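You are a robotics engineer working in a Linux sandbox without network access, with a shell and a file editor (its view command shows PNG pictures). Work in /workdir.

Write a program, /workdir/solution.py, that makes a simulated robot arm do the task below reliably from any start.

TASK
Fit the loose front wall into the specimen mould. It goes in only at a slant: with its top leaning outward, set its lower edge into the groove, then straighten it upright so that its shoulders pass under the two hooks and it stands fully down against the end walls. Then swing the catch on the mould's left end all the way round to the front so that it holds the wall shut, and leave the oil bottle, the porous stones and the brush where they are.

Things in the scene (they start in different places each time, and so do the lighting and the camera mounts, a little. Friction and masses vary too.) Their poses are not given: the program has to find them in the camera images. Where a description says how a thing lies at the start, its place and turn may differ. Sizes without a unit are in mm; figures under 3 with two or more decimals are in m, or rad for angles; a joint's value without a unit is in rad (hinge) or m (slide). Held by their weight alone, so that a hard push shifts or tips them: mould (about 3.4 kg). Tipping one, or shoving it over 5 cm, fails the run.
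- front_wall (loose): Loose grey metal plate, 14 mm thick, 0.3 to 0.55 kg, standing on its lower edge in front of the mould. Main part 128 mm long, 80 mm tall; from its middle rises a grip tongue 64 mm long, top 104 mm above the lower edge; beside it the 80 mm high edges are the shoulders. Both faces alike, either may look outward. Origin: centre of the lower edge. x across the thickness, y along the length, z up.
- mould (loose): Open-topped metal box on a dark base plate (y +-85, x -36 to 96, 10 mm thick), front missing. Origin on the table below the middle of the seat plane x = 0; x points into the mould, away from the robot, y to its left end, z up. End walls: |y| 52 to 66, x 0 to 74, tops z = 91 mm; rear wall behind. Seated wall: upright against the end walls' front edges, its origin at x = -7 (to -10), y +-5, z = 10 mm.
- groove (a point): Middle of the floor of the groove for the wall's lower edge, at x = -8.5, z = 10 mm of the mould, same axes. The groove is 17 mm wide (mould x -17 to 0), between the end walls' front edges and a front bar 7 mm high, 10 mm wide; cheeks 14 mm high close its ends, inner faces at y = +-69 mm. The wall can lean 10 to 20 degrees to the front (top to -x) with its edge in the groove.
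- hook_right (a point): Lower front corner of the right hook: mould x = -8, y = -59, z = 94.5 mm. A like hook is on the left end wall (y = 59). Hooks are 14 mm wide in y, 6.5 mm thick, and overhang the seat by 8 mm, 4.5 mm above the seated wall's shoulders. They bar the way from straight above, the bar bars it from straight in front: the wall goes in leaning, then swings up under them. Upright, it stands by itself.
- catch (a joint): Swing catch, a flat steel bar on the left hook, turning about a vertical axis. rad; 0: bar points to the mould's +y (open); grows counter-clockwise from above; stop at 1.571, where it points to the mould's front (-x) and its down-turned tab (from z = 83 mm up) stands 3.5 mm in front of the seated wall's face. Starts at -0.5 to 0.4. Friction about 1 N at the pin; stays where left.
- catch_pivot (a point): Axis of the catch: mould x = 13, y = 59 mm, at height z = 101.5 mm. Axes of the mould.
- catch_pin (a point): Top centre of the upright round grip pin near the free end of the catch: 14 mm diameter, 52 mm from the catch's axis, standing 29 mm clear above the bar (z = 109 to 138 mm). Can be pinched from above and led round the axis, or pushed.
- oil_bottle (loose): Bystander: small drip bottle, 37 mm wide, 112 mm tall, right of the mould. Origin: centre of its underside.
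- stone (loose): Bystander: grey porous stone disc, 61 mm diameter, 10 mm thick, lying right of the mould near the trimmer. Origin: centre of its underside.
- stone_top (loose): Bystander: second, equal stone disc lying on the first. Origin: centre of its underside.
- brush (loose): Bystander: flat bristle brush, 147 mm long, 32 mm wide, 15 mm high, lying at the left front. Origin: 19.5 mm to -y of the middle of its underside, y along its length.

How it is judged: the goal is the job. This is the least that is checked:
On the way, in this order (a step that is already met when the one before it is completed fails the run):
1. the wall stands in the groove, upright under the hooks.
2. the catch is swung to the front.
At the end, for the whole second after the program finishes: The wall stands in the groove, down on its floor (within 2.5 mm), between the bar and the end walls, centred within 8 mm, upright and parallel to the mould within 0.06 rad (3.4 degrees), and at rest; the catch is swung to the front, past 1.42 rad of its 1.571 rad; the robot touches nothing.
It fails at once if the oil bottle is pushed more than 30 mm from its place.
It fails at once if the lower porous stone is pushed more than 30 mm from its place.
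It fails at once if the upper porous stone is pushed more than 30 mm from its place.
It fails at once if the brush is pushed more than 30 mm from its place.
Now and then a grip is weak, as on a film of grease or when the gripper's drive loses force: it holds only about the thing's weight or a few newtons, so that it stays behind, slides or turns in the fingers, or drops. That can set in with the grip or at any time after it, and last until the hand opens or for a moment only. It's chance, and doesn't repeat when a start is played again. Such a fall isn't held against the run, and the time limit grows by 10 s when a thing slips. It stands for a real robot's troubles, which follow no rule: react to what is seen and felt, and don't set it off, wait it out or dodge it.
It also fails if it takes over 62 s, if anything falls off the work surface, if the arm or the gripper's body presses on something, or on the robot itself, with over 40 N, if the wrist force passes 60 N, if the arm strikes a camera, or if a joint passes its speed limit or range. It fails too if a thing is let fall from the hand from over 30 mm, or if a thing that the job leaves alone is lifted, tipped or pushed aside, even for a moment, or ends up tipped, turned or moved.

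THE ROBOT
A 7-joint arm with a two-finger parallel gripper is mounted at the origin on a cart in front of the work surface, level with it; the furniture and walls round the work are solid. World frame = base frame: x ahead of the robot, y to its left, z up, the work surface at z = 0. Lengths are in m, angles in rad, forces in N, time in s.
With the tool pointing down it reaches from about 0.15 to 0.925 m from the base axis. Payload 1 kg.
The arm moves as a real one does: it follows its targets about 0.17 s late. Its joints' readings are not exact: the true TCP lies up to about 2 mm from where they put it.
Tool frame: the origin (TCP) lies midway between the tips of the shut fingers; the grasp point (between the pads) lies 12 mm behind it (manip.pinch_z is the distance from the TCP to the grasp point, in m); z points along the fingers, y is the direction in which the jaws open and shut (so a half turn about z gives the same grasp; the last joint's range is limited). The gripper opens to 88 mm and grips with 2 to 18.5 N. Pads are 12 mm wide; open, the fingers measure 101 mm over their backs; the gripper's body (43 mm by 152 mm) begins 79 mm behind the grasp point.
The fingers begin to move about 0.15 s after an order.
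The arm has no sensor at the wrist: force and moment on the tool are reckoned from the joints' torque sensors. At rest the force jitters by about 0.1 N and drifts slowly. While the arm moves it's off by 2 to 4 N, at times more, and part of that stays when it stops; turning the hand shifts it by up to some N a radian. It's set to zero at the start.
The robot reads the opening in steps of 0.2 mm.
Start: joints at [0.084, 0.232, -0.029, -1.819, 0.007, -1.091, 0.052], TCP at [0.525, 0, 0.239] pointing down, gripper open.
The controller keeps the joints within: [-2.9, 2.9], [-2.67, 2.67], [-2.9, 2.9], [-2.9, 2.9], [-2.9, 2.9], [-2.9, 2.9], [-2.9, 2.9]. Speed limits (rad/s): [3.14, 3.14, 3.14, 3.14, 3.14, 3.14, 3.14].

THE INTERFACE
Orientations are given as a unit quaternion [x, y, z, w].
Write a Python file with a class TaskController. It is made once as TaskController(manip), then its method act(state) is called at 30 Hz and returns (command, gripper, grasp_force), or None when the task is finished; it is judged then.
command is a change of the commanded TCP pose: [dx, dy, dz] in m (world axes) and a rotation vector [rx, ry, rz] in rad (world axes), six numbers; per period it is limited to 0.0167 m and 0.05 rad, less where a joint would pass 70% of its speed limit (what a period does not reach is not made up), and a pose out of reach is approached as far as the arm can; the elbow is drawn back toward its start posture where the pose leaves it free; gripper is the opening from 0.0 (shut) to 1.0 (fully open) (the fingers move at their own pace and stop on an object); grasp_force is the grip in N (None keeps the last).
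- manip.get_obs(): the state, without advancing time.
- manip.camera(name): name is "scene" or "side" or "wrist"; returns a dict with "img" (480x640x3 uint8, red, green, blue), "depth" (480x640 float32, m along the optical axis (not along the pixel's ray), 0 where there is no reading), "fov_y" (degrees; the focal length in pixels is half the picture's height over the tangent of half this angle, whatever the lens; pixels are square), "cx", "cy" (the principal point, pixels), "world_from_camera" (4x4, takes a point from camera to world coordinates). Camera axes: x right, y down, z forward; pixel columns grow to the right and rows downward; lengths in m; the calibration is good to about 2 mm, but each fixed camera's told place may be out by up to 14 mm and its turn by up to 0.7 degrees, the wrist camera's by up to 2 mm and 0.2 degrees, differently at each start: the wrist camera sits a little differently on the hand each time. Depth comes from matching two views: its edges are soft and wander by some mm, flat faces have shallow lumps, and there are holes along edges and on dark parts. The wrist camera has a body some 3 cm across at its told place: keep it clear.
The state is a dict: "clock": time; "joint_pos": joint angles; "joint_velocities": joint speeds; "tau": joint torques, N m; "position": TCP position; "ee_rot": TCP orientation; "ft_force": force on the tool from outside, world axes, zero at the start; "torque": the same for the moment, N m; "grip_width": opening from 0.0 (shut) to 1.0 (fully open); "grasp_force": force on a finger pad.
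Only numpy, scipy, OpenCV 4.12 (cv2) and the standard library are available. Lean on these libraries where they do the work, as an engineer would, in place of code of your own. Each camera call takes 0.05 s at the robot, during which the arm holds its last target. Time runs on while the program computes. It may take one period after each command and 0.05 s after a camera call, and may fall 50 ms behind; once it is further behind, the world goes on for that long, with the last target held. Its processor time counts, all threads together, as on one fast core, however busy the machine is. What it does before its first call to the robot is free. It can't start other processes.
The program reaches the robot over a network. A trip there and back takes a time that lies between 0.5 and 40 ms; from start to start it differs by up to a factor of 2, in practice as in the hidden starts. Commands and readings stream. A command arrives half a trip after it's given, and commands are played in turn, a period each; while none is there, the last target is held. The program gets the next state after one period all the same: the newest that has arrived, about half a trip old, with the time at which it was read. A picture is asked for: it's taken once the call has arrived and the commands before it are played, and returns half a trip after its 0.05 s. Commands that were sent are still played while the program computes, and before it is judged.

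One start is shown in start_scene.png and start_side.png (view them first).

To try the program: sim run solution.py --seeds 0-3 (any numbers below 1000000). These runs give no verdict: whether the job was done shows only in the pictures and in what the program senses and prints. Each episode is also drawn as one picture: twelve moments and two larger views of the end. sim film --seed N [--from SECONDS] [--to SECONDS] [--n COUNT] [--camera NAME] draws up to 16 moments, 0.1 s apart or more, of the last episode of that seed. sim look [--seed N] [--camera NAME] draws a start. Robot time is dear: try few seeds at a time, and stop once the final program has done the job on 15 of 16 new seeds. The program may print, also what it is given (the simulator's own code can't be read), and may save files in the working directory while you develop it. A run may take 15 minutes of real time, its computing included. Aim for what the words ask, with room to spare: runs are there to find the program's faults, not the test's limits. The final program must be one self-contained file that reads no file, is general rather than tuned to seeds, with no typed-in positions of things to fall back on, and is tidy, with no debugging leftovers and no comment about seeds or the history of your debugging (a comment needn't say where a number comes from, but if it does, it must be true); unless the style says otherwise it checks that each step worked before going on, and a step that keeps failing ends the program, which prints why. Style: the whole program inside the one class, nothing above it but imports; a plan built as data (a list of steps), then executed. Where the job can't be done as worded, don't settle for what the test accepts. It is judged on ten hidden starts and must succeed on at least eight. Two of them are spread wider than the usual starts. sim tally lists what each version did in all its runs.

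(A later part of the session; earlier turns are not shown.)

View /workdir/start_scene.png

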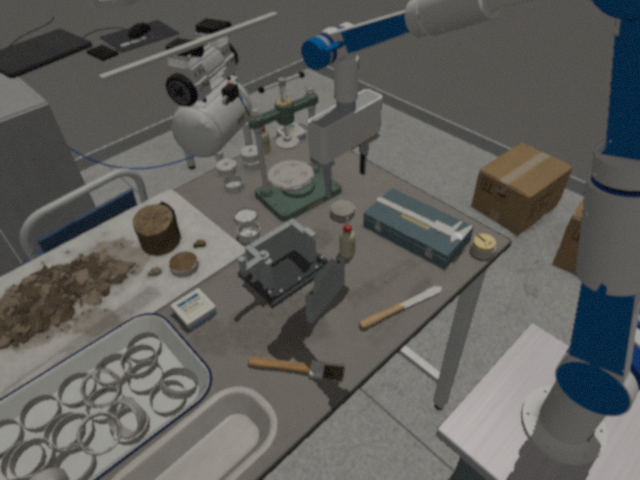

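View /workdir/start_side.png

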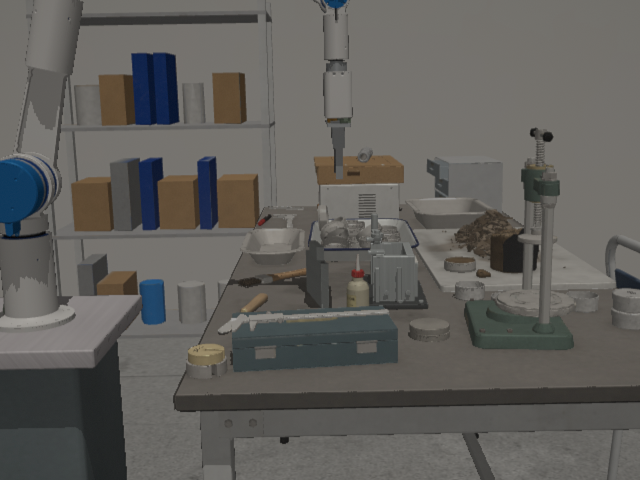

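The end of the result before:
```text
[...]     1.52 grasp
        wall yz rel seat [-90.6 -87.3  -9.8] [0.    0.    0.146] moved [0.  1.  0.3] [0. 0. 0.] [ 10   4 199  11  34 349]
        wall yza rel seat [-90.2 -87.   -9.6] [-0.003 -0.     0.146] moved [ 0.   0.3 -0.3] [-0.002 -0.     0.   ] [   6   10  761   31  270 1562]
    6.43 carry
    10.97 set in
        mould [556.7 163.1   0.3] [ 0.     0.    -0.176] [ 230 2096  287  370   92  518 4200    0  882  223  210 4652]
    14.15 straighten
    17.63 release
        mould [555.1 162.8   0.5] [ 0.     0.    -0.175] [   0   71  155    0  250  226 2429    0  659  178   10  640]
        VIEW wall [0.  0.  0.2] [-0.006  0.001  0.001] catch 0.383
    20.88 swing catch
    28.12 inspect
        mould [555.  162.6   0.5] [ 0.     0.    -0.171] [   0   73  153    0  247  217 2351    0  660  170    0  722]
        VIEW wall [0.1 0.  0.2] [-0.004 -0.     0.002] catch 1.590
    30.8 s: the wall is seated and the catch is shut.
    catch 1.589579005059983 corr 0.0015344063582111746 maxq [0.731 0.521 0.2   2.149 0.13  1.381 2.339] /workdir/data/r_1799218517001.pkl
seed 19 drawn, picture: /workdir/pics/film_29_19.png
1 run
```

```bash
cd /workdir; sed -n 1,345p solution.py; awk 'length>120{print FILENAME": "FNR": "length}' solution.py
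```

```text
import itertools

import cv2
import numpy as np
from scipy.spatial.transform import Rotation


class TaskController:
    """Fits the front wall into the mould and swings the catch shut.

    Poses are 4x4 matrices, lengths are in m. Steps are generators that yield one
    command per period and raise Fault when their own check fails.
    """

    class Fault(Exception):
        """A step did not reach its result."""

    RATE = 30.0
    STROKE = 0.088
    TRIES = 4

    # Boxes (x0, x1, y0, y1, z0, z1), each in its thing's own frame.
    WALL = np.array([[-7, 7, -64, 64, 0, 80], [-7, 7, -32, 32, 80, 104]]) / 1000
    MOULD = np.array([[0, 74, 52, 66, 10, 91], [0, 74, -66, -52, 10, 91],
                      [60, 74, -52, 52, 10, 91], [-36, 96, -85, 85, 0, 10]]) / 1000
    THICKNESS = 0.014
    FLOOR = 0.010
    PIVOT = np.array([0.013, 0.059, 0.0])
    PIN_ARM = 0.052
    PIN_TOP = 0.138
    PIN_DIAMETER = 0.014
    CATCH_STOP = 1.571

    # The fingers reach far down the wall and it is carried low: this holds it
    # stiffly at a slant, and if it slides it lands while still between the pads.
    GRIP_HEIGHT = 0.050
    CARRY_HEIGHT = 0.023
    CLEAR_HEIGHT = 0.160
    PIN_HEIGHT = 0.119
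    STAGING_GAP = 0.045
    LEAN = np.radians(13)
    WALL_FORCE = 18.5
    PIN_FORCE = 4.0
    # Viewpoints, one for each try, as shifts from the hand's start pose.
    SURVEY_SHIFTS = [(0.02, 0.05, 0.13), (-0.04, 0.05, 0.13), (0.06, 0.12, 0.13), (0.02, -0.04, 0.13)]

    def __init__(self, manip):
        cv2.setNumThreads(1)
        self.manip = manip
        self.plan = [
            # name, action, recovery (which returns the name of the step to go on with)
            ("survey", self.survey, self.start_over),
            ("grasp", self.grasp_wall, self.start_over),
            ("carry", self.carry_wall, self.regrasp),
            ("set in", self.set_wall_in, self.regrasp),
            ("straighten", self.straighten_wall, self.regrasp),
            ("release", self.release_wall, self.reassess),
            ("swing catch", self.swing_catch, self.reassess),
            ("inspect", self.inspect, self.reassess),
        ]
        self.failures = {name: 0 for name, _, _ in self.plan}
        self.state = self.home = self.target = None
        self.opening, self.force = self.STROKE, self.WALL_FORCE
        self.free_force, self.give = None, np.zeros(3)
        self.mount = self.correction = None
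        self.mould = self.wall = self.held = self.catch = self.obstacles = None
        self.commands = self.execute()

    def act(self, state):
        self.state = state
        return next(self.commands, None)

    def execute(self):
        self.home = self.target = self.tool()
        self.calibrate()
        names = list(self.failures)
        index = 0
        while index < len(self.plan):
            name, action, recovery = self.plan[index]
            try:
                yield from action()
                index += 1
            except self.Fault as fault:
                self.failures[name] += 1
                print(f"{self.state['clock']:.1f} s: '{name}' failed: {fault}.")
                yield from self.halt()
                if self.failures[name] >= self.TRIES:
                    print(f"Giving up: '{name}' failed {self.TRIES} times.")
                    return
                index = names.index((yield from recovery()))
        print(f"{self.state['clock']:.1f} s: the wall is seated and the catch is shut.")

    def require(self, condition, reason):
        if not condition:
            raise self.Fault(reason)

    # ---------------------------------------------------------------- steps

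    def survey(self):
        """Finds the mould, the wall and whatever else stands up, from high above."""
        self.opening = self.STROKE
        yield from self.move(self.pose(self.SURVEY_SHIFTS[self.failures["survey"]]) @ self.home, speed=0.3)
        yield from self.settle()
        cloud = self.level(*self.look())
        points = cloud[0]
        rims = points[(points[:, 2] > 0.074) & (points[:, 2] < 0.120)]
        score, mould = self.match_outline(rims, self.MOULD[:3], np.arange(-1.2, 1.2, 0.08))
        self.require(score > 0.5, "the mould is not to be seen")
        self.mould, _ = self.fit(cloud, self.MOULD, mould, "xyzc")
        rims = rims[self.distance(self.local(self.mould, rims), [[-0.003, 0.085, -0.072, 0.072, 0, 1]]) > 0]
        # The wall looks the same after a half turn; these turns keep the last joint in range.
        score, wall = self.match_outline(rims, self.WALL[:1], np.arange(-1.0, np.pi - 1.0, 0.08))
        self.require(score > 0.4, "no standing wall is to be seen")
        self.wall, _ = self.fit(cloud, self.WALL, wall, "xyzc")
        tall = points[(points[:, 2] > self.CARRY_HEIGHT - 0.004) & (points[:, 2] < self.CLEAR_HEIGHT)]
        self.obstacles = np.unique(np.round(tall * [250, 250, 0]), axis=0) / 250 + [0, 0, 0.05]

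    def grasp_wall(self):
        """Takes the wall across its thickness, down over the tongue."""
        self.opening = self.THICKNESS + 0.012
        yield from self.move(self.wall @ self.grip(self.CLEAR_HEIGHT), speed=0.3)
        yield from self.settle()
        self.locate_tongue(self.look()[0])
        self.obstacles = self.obstacles[self.distance(self.local(self.wall, self.obstacles), self.WALL) > 0.010]
        yield from self.move(self.wall @ self.grip(0.120), speed=0.15)
        yield from self.move(self.wall @ self.grip(self.GRIP_HEIGHT), speed=0.12, limit=9)
        yield from self.close_on_wall()

    def carry_wall(self):
        """Lifts the wall, takes it in front of the groove and leans it."""
        self.check_grip()
        wall = self.tool() @ self.held
        if self.in_groove(wall):
            return
        lift = self.CARRY_HEIGHT - self.FLOOR
        lifted = self.pose([0, 0, self.mould[2, 3] + self.CARRY_HEIGHT - wall[2, 3]]) @ wall
        yield from self.move_wall(lifted, speed=0.05)
        yield from self.wait(0.2)
        self.stiffen()
        self.check_grip()
        for via in self.route(lifted, self.groove_pose(self.STAGING_GAP, lift, 0)):
            yield from self.move_wall(via, speed=0.08)
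        yield from self.move_wall(self.groove_pose(self.STAGING_GAP, lift, self.LEAN), speed=0.05)
        yield from self.settle()

    def set_wall_in(self):
        """Brings the leaning wall's lower edge up to the end walls and down along them into the groove."""
        cloud, self.held = self.check_grip()
        self.locate_mould(cloud)
        if self.in_groove(self.tool() @ self.held):
            return
        self.soften()
        gap = -0.001 * self.failures["set in"]
        yield from self.move_wall(self.groove_pose(gap, self.CARRY_HEIGHT - self.FLOOR, self.LEAN), speed=0.05)
        yield from self.wait(0.2)
        yield from self.move_wall(self.groove_pose(gap, -0.0005, self.LEAN), speed=0.025)
        yield from self.wait(0.3)
        _, self.held = self.check_grip()
        self.require(self.in_groove(self.tool() @ self.held), "the lower edge is not down in the groove")

    def straighten_wall(self):
        """Swings the wall upright with its weight off the floor, feels for the end walls and stands it down."""
        yield from self.move_wall(self.groove_pose(0.0003, 0.001, 0), speed=0.035)
        yield from self.wait(0.2)
        from_wall = np.linalg.inv(self.held)
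        inward = [self.groove_pose(gap, 0.001, 0) @ from_wall for gap in np.arange(0.0003, -0.005, -0.00015)]
        yield from self.feel(inward, self.mould[:3, 0], force=4.0)
        # The target has run ahead of the hand; easing it back keeps the push on the mould light.
        yield from self.move(self.pose(self.mould[:3, :3] @ [-0.0007, 0, -0.002]) @ self.goal(), speed=0.01)
        yield from self.wait(0.2)
        _, self.held = self.check_grip()
        self.require_seated(self.tool() @ self.held)

    def release_wall(self):
        """Lets go and checks that the wall stands seated by itself."""
        self.stiffen()
        yield from self.set_fingers(self.THICKNESS + 0.016)
        yield from self.wait(0.2)
        yield from self.rise()
        yield from self.view_mould()
        self.require_seated(self.wall)

    def swing_catch(self):
        """Leads the pin round to the stop, loosely between the fingers so as not to drag the mould along."""
        start, near = self.catch, max(self.catch, self.CATCH_STOP - 0.06)
        self.opening, self.force = self.PIN_DIAMETER + 0.020, self.PIN_FORCE
        yield from self.move(self.pin_pose(start, self.CLEAR_HEIGHT), speed=0.25)
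        yield from self.settle(0.001)
        yield from self.move(self.pin_pose(start, self.PIN_HEIGHT), speed=0.1, limit=9)
        yield from self.set_fingers(self.PIN_DIAMETER + 0.002)
        yield from self.follow(lambda s: self.pin_pose(start + s * (near - start), self.PIN_HEIGHT),
                               0.3 + 1.4 * (near - start), limit=15)
        yield from self.wait(0.3)
        self.soften()
        onward = [self.pin_pose(angle, self.PIN_HEIGHT) for angle in np.arange(near, self.CATCH_STOP + 0.1, 0.003)]
        yield from self.feel(onward, -self.mould[:3, 1], force=2.5)
        self.stiffen()
        yield from self.set_fingers(self.PIN_DIAMETER + 0.016)
        yield from self.rise()

    def inspect(self):
        """Checks the finished job from clear above."""
        yield from self.view_mould()
        self.require_seated(self.wall)
        self.require(self.catch > self.CATCH_STOP - 0.06, f"the catch stands at {self.catch:.2f} rad")

    # ----------------------------------------------------------- recoveries

    def start_over(self):
        yield from self.withdraw()
        return "survey"

    def regrasp(self):
        """Takes a fresh grip where the wall is; the fingers stay close round it, as it topples if left leaning."""
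        for _ in range(self.TRIES):
            yield from self.settle(0.001)
            wall = self.search_hand()
            if wall is None:
                break
            yield from self.set_down(wall)
            yield from self.set_fingers(self.THICKNESS + 0.005)
            try:
                wall = self.search_hand()
                self.require(wall is not None, "the wall has left the fingers")
                yield from self.move(wall @ self.grip(self.GRIP_HEIGHT), speed=0.06, limit=9)
                yield from self.close_on_wall()
                return "carry"
            except self.Fault as fault:
                print(f"No fresh grip: {fault}.")
                yield from self.halt()
        return (yield from self.reassess())

    def reassess(self):
        """Looks at the mould with an empty hand to see what is left to do."""
        yield from self.withdraw()
        try:
            yield from self.view_mould()
        except self.Fault:
            return "survey"
        return "swing catch" if self.is_seated(self.wall) else "grasp"

    # ------------------------------------------------------------- handling

    def close_on_wall(self):
        yield from self.settle()
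        self.soften()
        self.force = self.WALL_FORCE
        width = yield from self.set_fingers(0)
        self.require(abs(width - self.THICKNESS) < 0.003, f"the fingers closed to {width * 1000:.1f} mm")
        cloud, tool = self.look()
        wall, support = self.fit(cloud, self.WALL, tool @ np.linalg.inv(self.grip(self.GRIP_HEIGHT)), "yza")
        self.require(support[1, 2] > 300 and support[1, 1] > 40, "the tongue is not to be seen between the fingers")
        self.held = np.linalg.inv(tool) @ wall

    def set_down(self, wall):
        """Lowers the wall until it meets the table or is felt to rest on something higher."""
        lowest = np.min(wall[2, 3] + wall[2, 1] * self.WALL[0, 2:4])
        try:
            yield from self.move(self.pose([0, 0, self.mould[2, 3] - lowest - 0.001]) @ self.goal(), speed=0.03, limit=7)
            yield from self.wait(0.2)
        except self.Fault:
            yield from self.halt()

    def move_wall(self, goal, speed):
        """Takes the held wall to a pose, looking at it now and then and whenever its weight seems to change."""
        start, from_wall = self.goal() @ self.held, np.linalg.inv(self.held)
        path = self.follow(lambda s: self.blend(start, goal, s) @ from_wall,
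                           self.duration(start, goal, speed, 8 * speed), limit=14)
        seen = self.state
        for command in path:
            yield command
            self.require(self.state["grasp_force"] > self.WALL_FORCE / 2, "the grip has gone weak")
            self.require(self.state["grip_width"] * self.STROKE < self.THICKNESS + 0.003, "the wall pries the fingers apart")
            since = self.state["clock"] - seen["clock"]
            if since > 0.5 or (since > 0.2 and self.state["ft_force"][2] - seen["ft_force"][2] > 1.5):
                self.check_grip()
                seen = self.state

    def route(self, start, goal):
        """Poses that take the wall from start to goal, with a detour if something stands close to the way."""
        def clearance(wall):
            return self.distance(self.local(wall, nearby), self.WALL[:1]).min(initial=1)

        def shortfall(stops):
            legs = zip([start, *stops], stops)
            return max(0, wanted - min(clearance(self.blend(a, b, s)) for a, b in legs for s in np.linspace(0.1, 1, 8)))

        def cost(stops):
            places = np.array([stop[:3, 3] for stop in [start, *stops]])
            return np.linalg.norm(np.diff(places, axis=0), axis=1).sum() + 0.03 * len(stops) + 50 * shortfall(stops)

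        nearby = self.obstacles[np.linalg.norm(self.obstacles - self.blend(start, goal, 0.5)[:3, 3], axis=1) < 0.25]
        wanted = min(0.015, clearance(start) - 0.002, clearance(goal) - 0.002)
        if shortfall([goal]) == 0:
            return [goal]
        routes = [[goal]]
        for x, y, share in itertools.product((-0.04, -0.02, 0.0, 0.02), (-0.03, 0.0, 0.03, 0.06), (0, 0.5, 1)):
            via = self.blend(start, goal, share)
            via[:3, 3] = start[:3, 3] + self.mould[:3, :3] @ [x, y, 0]
            routes.append([via, goal])
        return min(routes, key=cost)

    def withdraw(self):
        yield from self.set_fingers(max(self.opening, self.THICKNESS + 0.014))
        yield from self.rise()

    def rise(self):
        """Draws the hand back along its fingers until it is above everything."""
        goal = self.goal()
        back = (self.CLEAR_HEIGHT - goal[2, 3]) / goal[2, 2]
        if back < 0:
            yield from self.move(goal @ self.pose([0, 0, back]), speed=0.18)

    def grip(self, height):
        """The hand in the wall's frame: pointing down, jaws across it, camera to the right."""
        return self.pose([0, 0, height], [0, 0, -np.pi / 2]) @ self.pose(rotvec=[np.pi, 0, 0])

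    def groove_pose(self, gap, lift, lean):
        """The wall with its lower edge `gap` from the end walls and `lift` above the groove's floor."""
        toe = self.pose([-gap - self.THICKNESS * np.cos(lean), 0, self.FLOOR + lift], [0, -lean, 0])
        return self.mould @ toe @ self.pose([self.THICKNESS / 2, 0, 0])

    def pin_pose(self, angle, height):
        """The hand over the catch's pin, jaws about along the pin's path."""
        place = self.PIVOT + self.PIN_ARM * np.array([-np.sin(angle), np.cos(angle), 0])
        return self.mould @ self.pose(place, [0, 0, max(angle, 0.0)]) @ self.grip(height)

    def wall_error(self, wall):
        """Shift and turn of the wall from its seat, in the mould's axes."""
        return self.difference(np.eye(4), np.linalg.inv(self.groove_pose(0, 0, 0)) @ wall)

    def in_groove(self, wall):
        (x, y, z), _ = self.wall_error(wall)
        return -0.006 < x < 0.010 and abs(y) < 0.007 and z < 0.0045

    def is_seated(self, wall):
        """The end walls keep the wall from standing too far in, so x is held tight only outward."""
        (x, y, z), turn = self.wall_error(wall)
        return -0.0025 < x < 0.010 and abs(y) < 0.006 and z < 0.002 and np.all(np.abs(turn) < 0.035)

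    def require_seated(self, wall):
        shift, turn = self.wall_error(wall)
        self.require(self.is_seated(wall),
                     f"the wall is off its seat by {np.round(shift * 1000, 1)} mm and {np.round(turn, 3)} rad")

solution.py: 259: 121
solution.py: 273: 125
```

```bash
cd /workdir; python3 - <<'E'
s=open('solution.py').read()
def rep(a,b):
    global s
    assert s.count(a)==1,a
    s=s.replace(a,b)
rep("""        tall = points[(points[:, 2] > self.CARRY_HEIGHT - 0.004) & (points[:, 2] < self.CLEAR_HEIGHT)]
""","""        heights = points[:, 2] - self.mould[2, 3]
        tall = points[(heights > self.CARRY_HEIGHT - 0.004) & (heights < self.CLEAR_HEIGHT)]
        # One point for each 4 mm cell of the plan view, at about half the wall's height.
""")
rep("""        lowest = np.min(wall[2, 3] + wall[2, 1] * self.WALL[0, 2:4])
""","""        drop = np.min(wall[2, 3] + wall[2, 1] * self.WALL[0, 2:4]) - self.mould[2, 3] + 0.001
""")
rep("self.pose([0, 0, self.mould[2, 3] - lowest - 0.001])","self.pose([0, 0, -drop])")
rep('"the wall pries the fingers apart"','"the fingers are pried apart"')
open('solution.py','w').write(s)
E
awk 'length>120' solution.py; sim run solution.py --seeds 100-103; sim run solution.py --seeds 104-107
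```

```text
seed 100: ran (32.17 s, 0.07 s of it while the program computed)
  peaks (forces smoothed over 0.04 s; joint_speed as a share of its limit): {'wrist_N': 8.99, 'joint_speed': 0.38}
  printed:
    30.9 s: the wall is seated and the catch is shut.
seed 101: ran (31.15 s, 0.07 s of it while the program computed)
  peaks (forces smoothed over 0.04 s; joint_speed as a share of its limit): {'wrist_N': 8.34, 'joint_speed': 0.4}
  printed:
    29.8 s: the wall is seated and the catch is shut.
seed 102: ran (38.03 s, 0.1 s of it while the program computed)
  peaks (forces smoothed over 0.04 s; joint_speed as a share of its limit): {'wrist_N': 9.06, 'joint_speed': 0.39}
  printed:
    8.1 s: 'carry' failed: the wall has slipped in the fingers.
    36.7 s: the wall is seated and the catch is shut.
seed 103: ran (31.51 s, 0.09 s of it while the program computed)
  peaks (forces smoothed over 0.04 s; joint_speed as a share of its limit): {'wrist_N': 9.51, 'joint_speed': 0.38}
  printed:
    30.2 s: the wall is seated and the catch is shut.
seed 100 drawn, picture: /workdir/pics/film_33_100.png
seed 101 drawn, picture: /workdir/pics/film_33_101.png
seed 102 drawn, picture: /workdir/pics/film_33_102.png
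seed 103 drawn, picture: /workdir/pics/film_33_103.png
4 run
seed 104: ran (32.97 s, 0.06 s of it while the program computed)
  peaks (forces smoothed over 0.04 s; joint_speed as a share of its limit): {'wrist_N': 8.66, 'joint_speed': 0.38}
  printed:
    31.7 s: the wall is seated and the catch is shut.
seed 105: ran (32.74 s, 0.07 s of it while the program computed)
  peaks (forces smoothed over 0.04 s; joint_speed as a share of its limit): {'wrist_N': 7.8, 'joint_speed': 0.38}
  printed:
    31.4 s: the wall is seated and the catch is shut.
seed 106: ran (32.42 s, 0.07 s of it while the program computed)
  peaks (forces smoothed over 0.04 s; joint_speed as a share of its limit): {'wrist_N': 7.1, 'joint_speed': 0.37}
  printed:
    31.1 s: the wall is seated and the catch is shut.
seed 107: ran (33.22 s, 0.06 s of it while the program computed)
  peaks (forces smoothed over 0.04 s; joint_speed as a share of its limit): {'wrist_N': 9.48, 'joint_speed': 0.37}
  printed:
    31.9 s: the wall is seated and the catch is shut.
seed 104 drawn, picture: /workdir/pics/film_37_104.png
seed 105 drawn, picture: /workdir/pics/film_37_105.png
seed 106 drawn, picture: /workdir/pics/film_37_106.png
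seed 107 drawn, picture: /workdir/pics/film_37_107.png
4 run
```

```bash
cd /workdir; sim run solution.py --seeds 108-111; sim run solution.py --seeds 112-115
cat > mont.py <<'E'
import cv2,glob,numpy as np
E=[];D=[]
for s in range(100,116):
    im=cv2.imread(glob.glob('pics/film_*_%d.png'%s)[0])
    e=cv2.convertScaleAbs(im[675:,:600],alpha=1.3);e=cv2.resize(e,(480,360));cv2.putText(e,str(s),(400,30),0,.9,(0,255,255),2);E.append(e)
    a,b=im[:225,:300],im[450:675,900:]
    g=lambda x:cv2.resize(cv2.cvtColor(x,cv2.COLOR_BGR2GRAY)[70:205,60:240],(480,360),interpolation=cv2.INTER_CUBIC)
    d=cv2.convertScaleAbs(np.dstack([g(b),g(b),g(a)]),alpha=1.4);cv2.putText(d,str(s),(400,30),0,.9,(0,255,255),2);D.append(d)
for n,L in(('v.png',E),('v2.png',D)): cv2.imwrite(n,np.vstack([np.hstack(L[i:i+4]) for i in range(0,16,4)]))
E
python3 mont.py
```

View /workdir/v.png

View /workdir/v2.png

```text
seed 108: ran (31.31 s, 0.06 s of it while the program computed)
  peaks (forces smoothed over 0.04 s; joint_speed as a share of its limit): {'wrist_N': 8.67, 'joint_speed': 0.37}
  printed:
    30.0 s: the wall is seated and the catch is shut.
seed 109: ran (32.62 s, 0.11 s of it while the program computed)
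  peaks (forces smoothed over 0.04 s; joint_speed as a share of its limit): {'wrist_N': 9.19, 'joint_speed': 0.38}
  printed:
    31.3 s: the wall is seated and the catch is shut.
seed 110: ran (31.52 s, 0.05 s of it while the program computed)
  peaks (forces smoothed over 0.04 s; joint_speed as a share of its limit): {'wrist_N': 8.77, 'joint_speed': 0.4}
  printed:
    30.2 s: the wall is seated and the catch is shut.
seed 111: ran (32.91 s, 0.05 s of it while the program computed)
  peaks (forces smoothed over 0.04 s; joint_speed as a share of its limit): {'wrist_N': 10.05, 'joint_speed': 0.38}
  printed:
    31.6 s: the wall is seated and the catch is shut.
seed 108 drawn, picture: /workdir/pics/film_41_108.png
seed 109 drawn, picture: /workdir/pics/film_41_109.png
seed 110 drawn, picture: /workdir/pics/film_41_110.png
seed 111 drawn, picture: /workdir/pics/film_41_111.png
4 run
seed 112: ran (36.88 s, 0.23 s of it while the program computed)
  peaks (forces smoothed over 0.04 s; joint_speed as a share of its limit): {'wrist_N': 7.94, 'joint_speed': 0.39}
  printed:
    9.3 s: 'carry' failed: the wall has slipped in the fingers.
    35.6 s: the wall is seated and the catch is shut.
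seed 113: ran (32.31 s, 0.09 s of it while the program computed)
  peaks (forces smoothed over 0.04 s; joint_speed as a share of its limit): {'wrist_N': 9.92, 'joint_speed': 0.41}
  printed:
    31.0 s: the wall is seated and the catch is shut.
seed 114: ran (33.65 s, 0.05 s of it while the program computed)
  peaks (forces smoothed over 0.04 s; joint_speed as a share of its limit): {'wrist_N': 8.2, 'joint_speed': 0.38}
  printed:
    32.3 s: the wall is seated and the catch is shut.
seed 115: ran (32.93 s, 0.21 s of it while the program computed)
  peaks (forces smoothed over 0.04 s; joint_speed as a share of its limit): {'wrist_N': 9.4, 'joint_speed': 0.37}
  printed:
    31.6 s: the wall is seated and the catch is shut.
seed 112 drawn, picture: /workdir/pics/film_45_112.png
seed 113 drawn, picture: /workdir/pics/film_45_113.png
seed 114 drawn, picture: /workdir/pics/film_45_114.png
seed 115 drawn, picture: /workdir/pics/film_45_115.png
4 run
```

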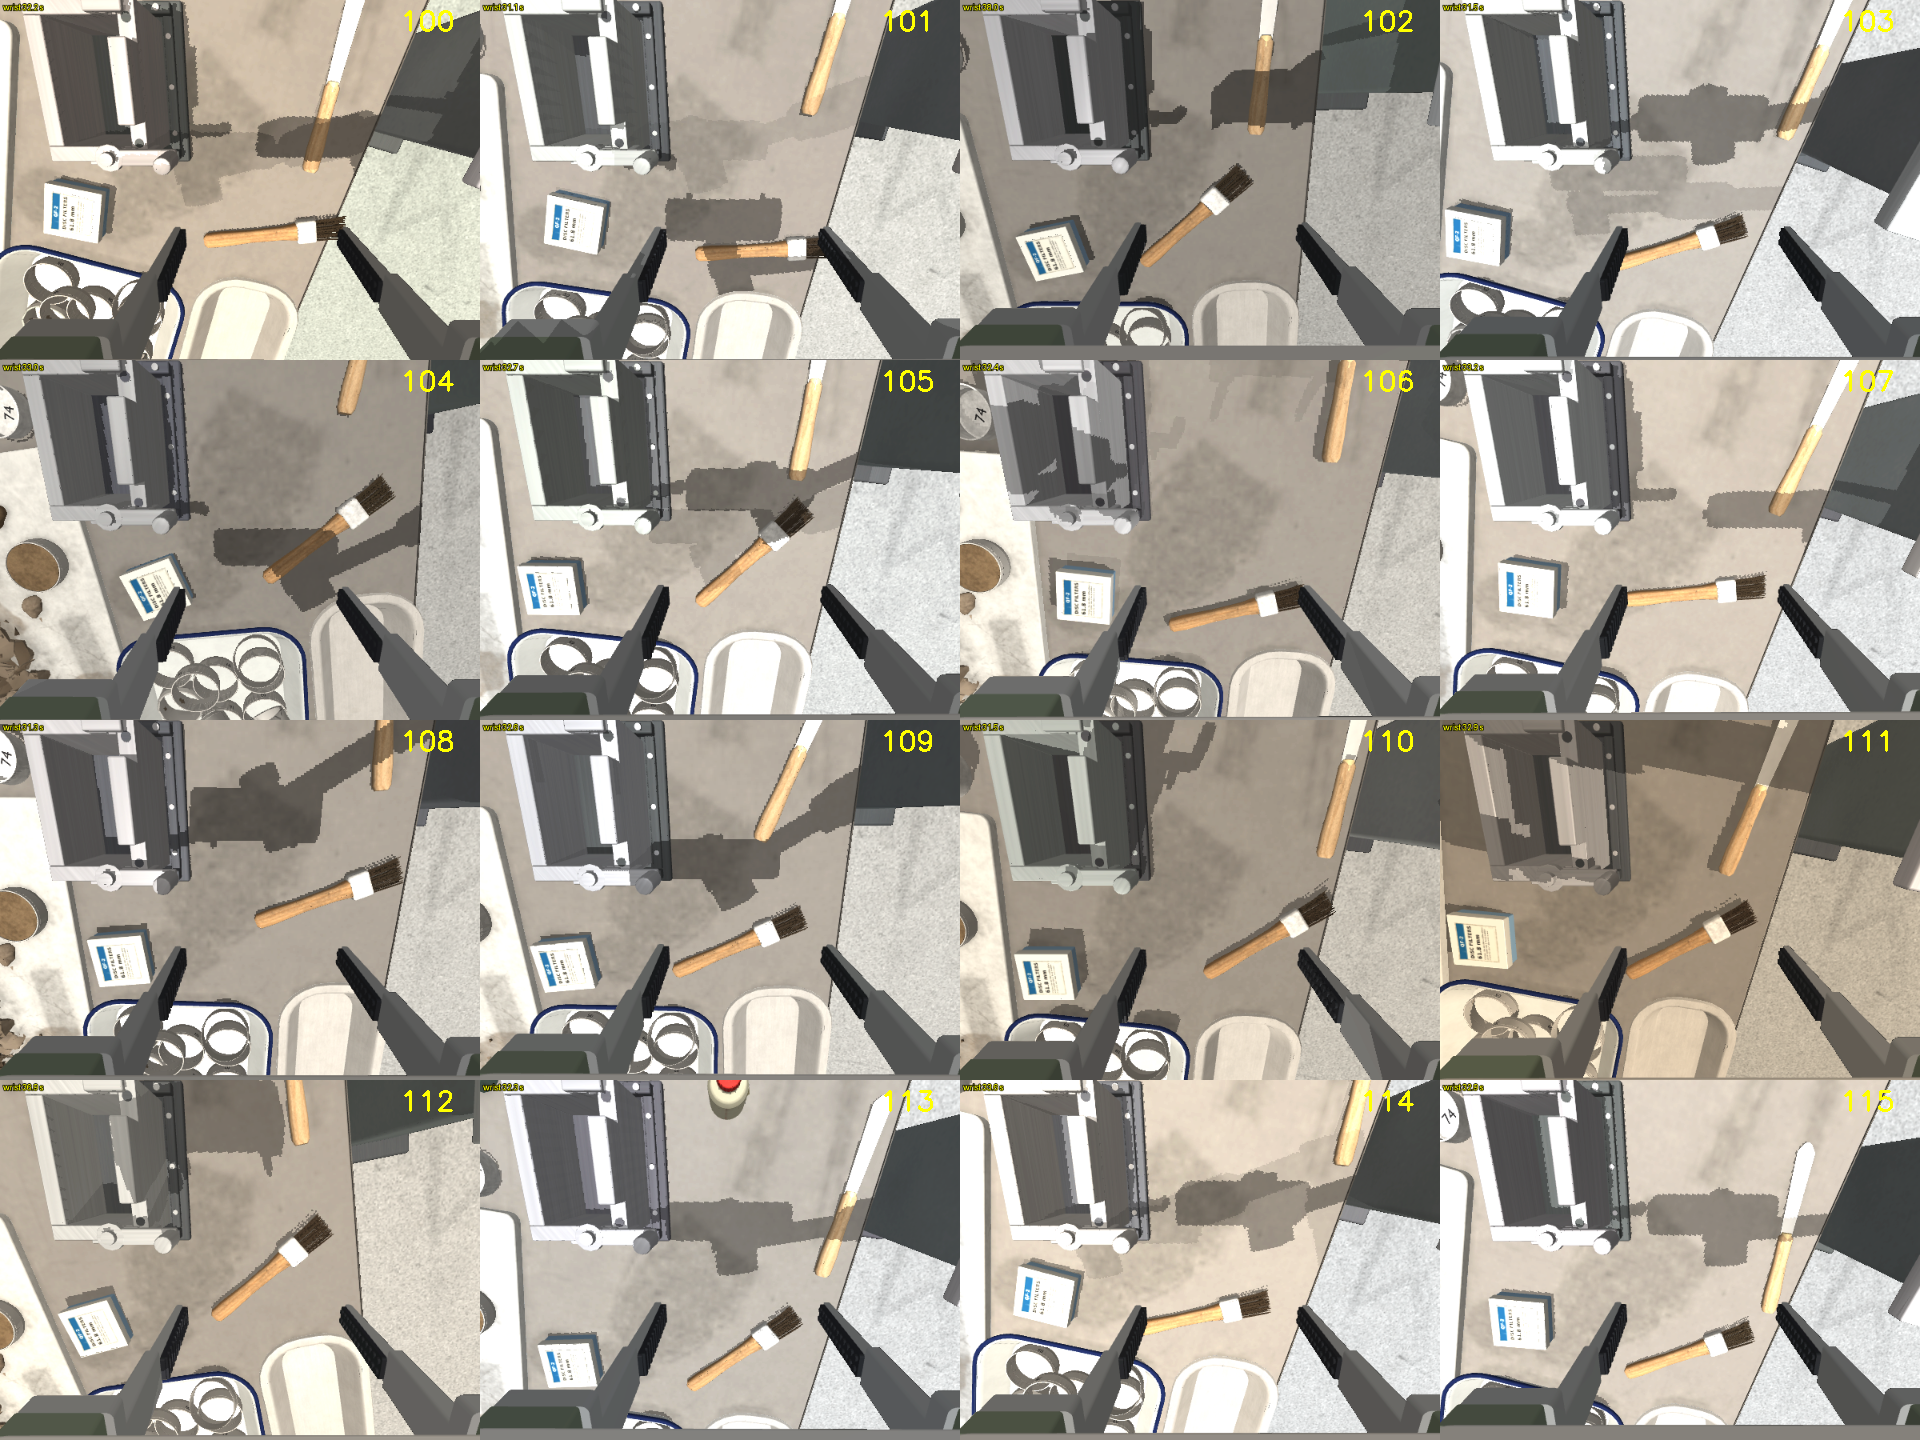

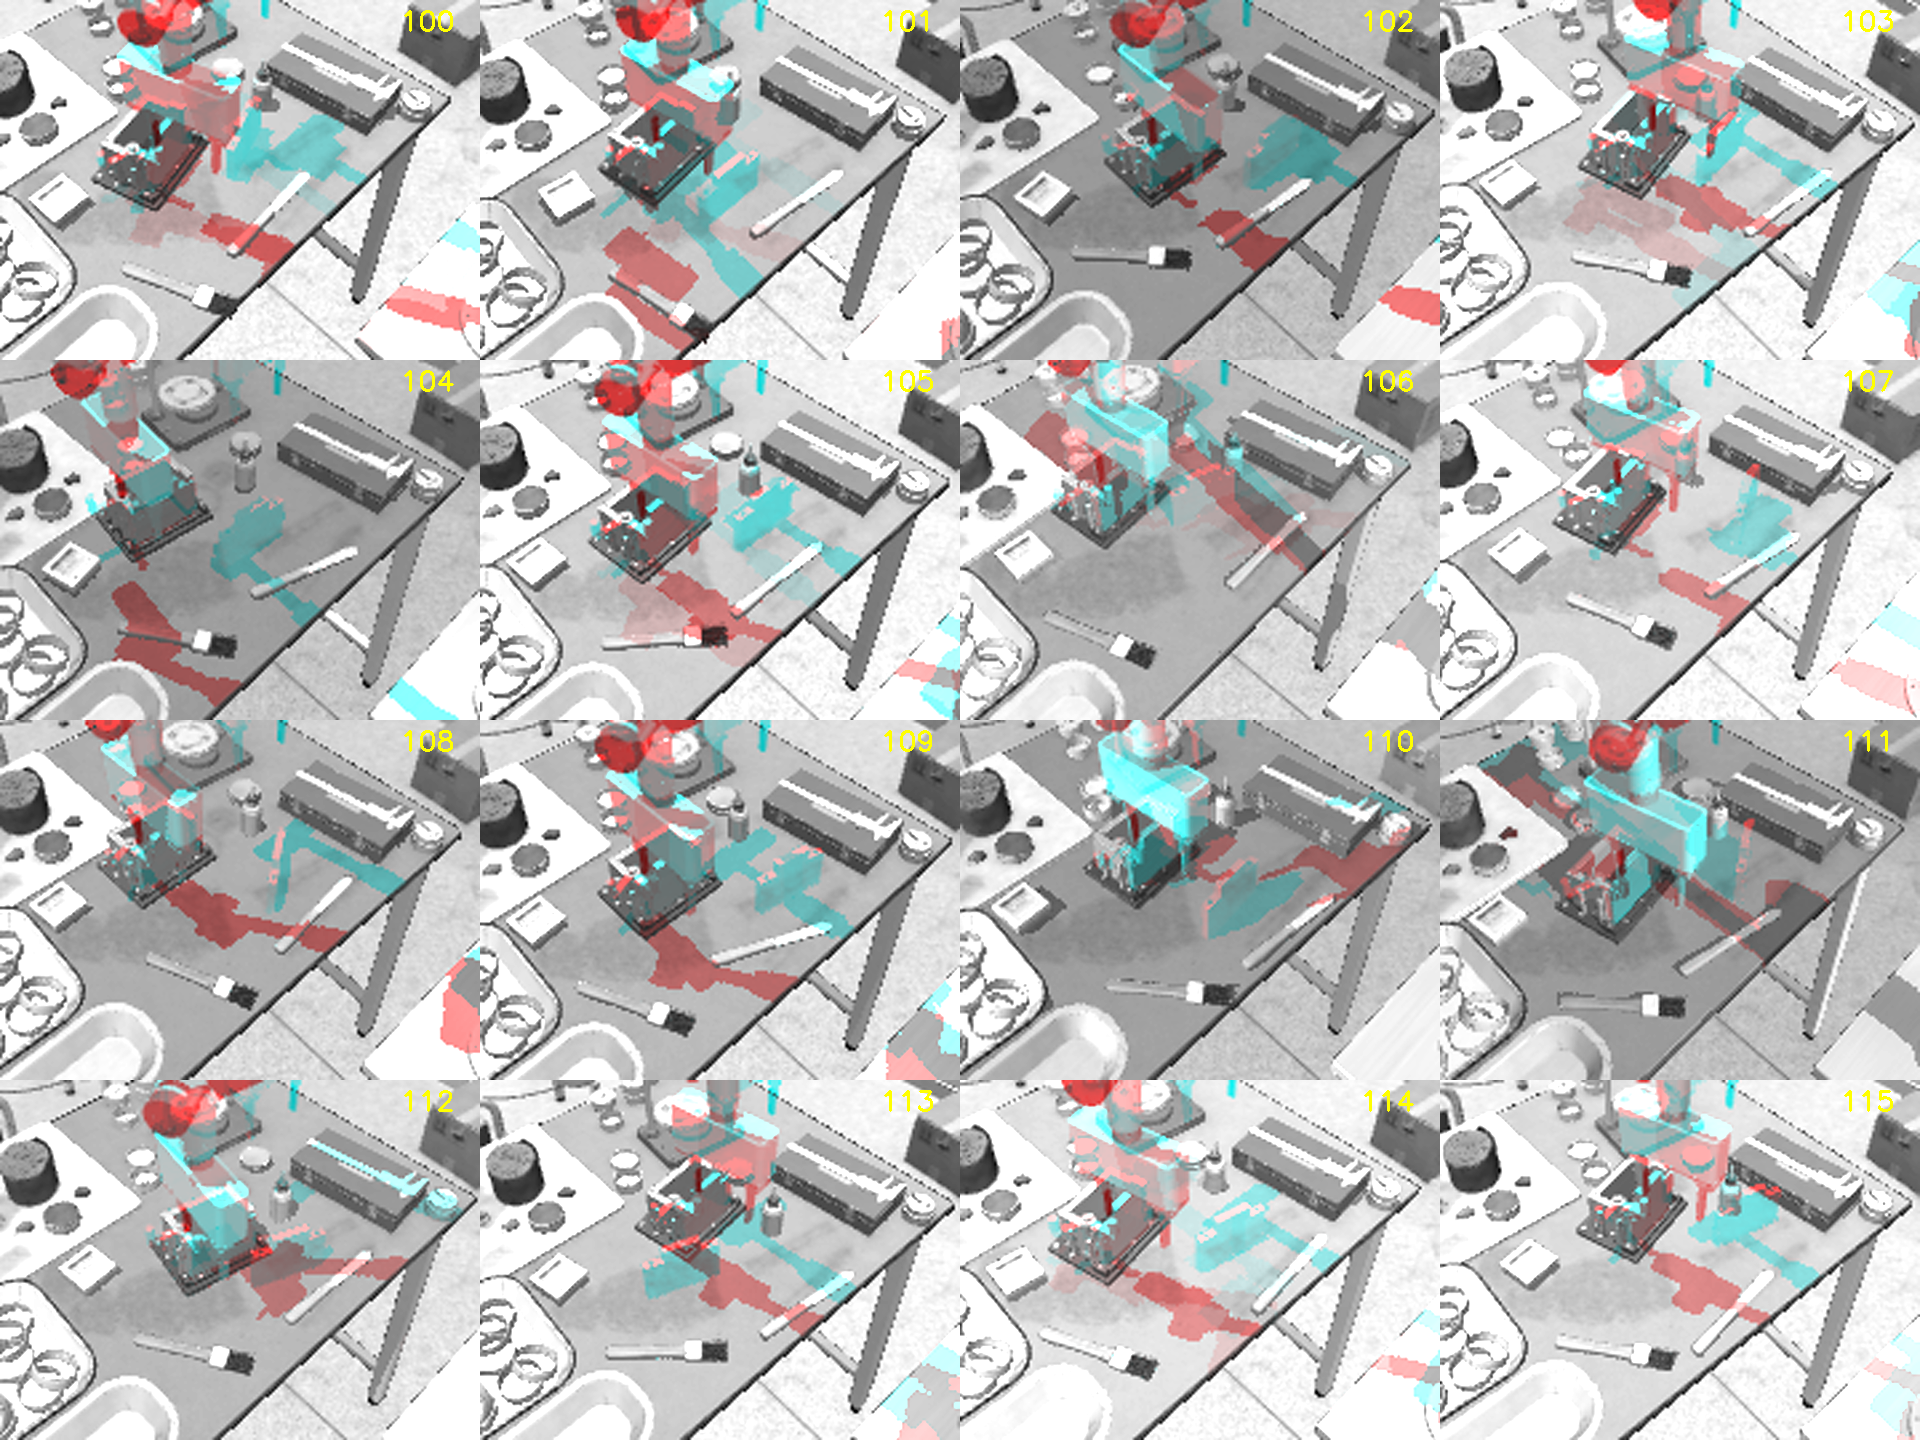

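```bash
cd /workdir; sim tally; rm -rf data dev*.py inj.py probe.py core.py t1.py t2.py ov.py v2.py viz.py an.py mont.py v.png v2.png v3.png __pycache__; ls; grep -nE "open\(|seed|pickle" solution.py; wc -l solution.py
```

```text
versions 1-4: 13 runs
version 5, dev_a.py: 1 runs, on seeds 5; peak wrist force 7 N, highest fall 0 mm, largest shift of a thing to be left alone 0 mm
version 6, dev_b.py: 1 runs, on seeds 9; peak wrist force 7 N, highest fall 0 mm, largest shift of a thing to be left alone 0 mm
version 7, dev_c.py: 1 runs, on seeds 10; peak wrist force 9 N, highest fall 0 mm, largest shift of a thing to be left alone 0 mm
version 8, dev.py: 6 runs, on seeds 11-16; peak wrist force 9 N, highest fall 0 mm, largest shift of a thing to be left alone 0 mm
version 9, dev_a.py: 1 runs, on seeds 17; peak wrist force 9 N, highest fall 0 mm, largest shift of a thing to be left alone 0 mm
version 10, dev_b.py: 1 runs, on seeds 18; peak wrist force 9 N, highest fall 0 mm, largest shift of a thing to be left alone 0 mm
version 11, dev_c.py: 1 runs, on seeds 19; peak wrist force 16 N, highest fall 0 mm, largest shift of a thing to be left alone 0 mm
version 12, dev_d.py: 1 runs, on seeds 20; peak wrist force 7 N, highest fall 1 mm, largest shift of a thing to be left alone 0 mm
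version 13, dev_c.py: 1 runs, on seeds 19; peak wrist force 28 N, highest fall 2 mm, largest shift of a thing to be left alone 20 mm
version 14, dev_d.py: 1 runs, on seeds 20; peak wrist force 8 N, highest fall 0 mm, largest shift of a thing to be left alone 0 mm
version 15, dev_c.py: 1 runs, on seeds 19; peak wrist force 7 N, highest fall 0 mm, largest shift of a thing to be left alone 0 mm
version 16, solution.py as it stands: 16 runs, on seeds 100-115; peak wrist force 10 N, highest fall 0 mm, largest shift of a thing to be left alone 0 mm
pics
solution.py
start_scene.png
start_side.png
604 solution.py
```

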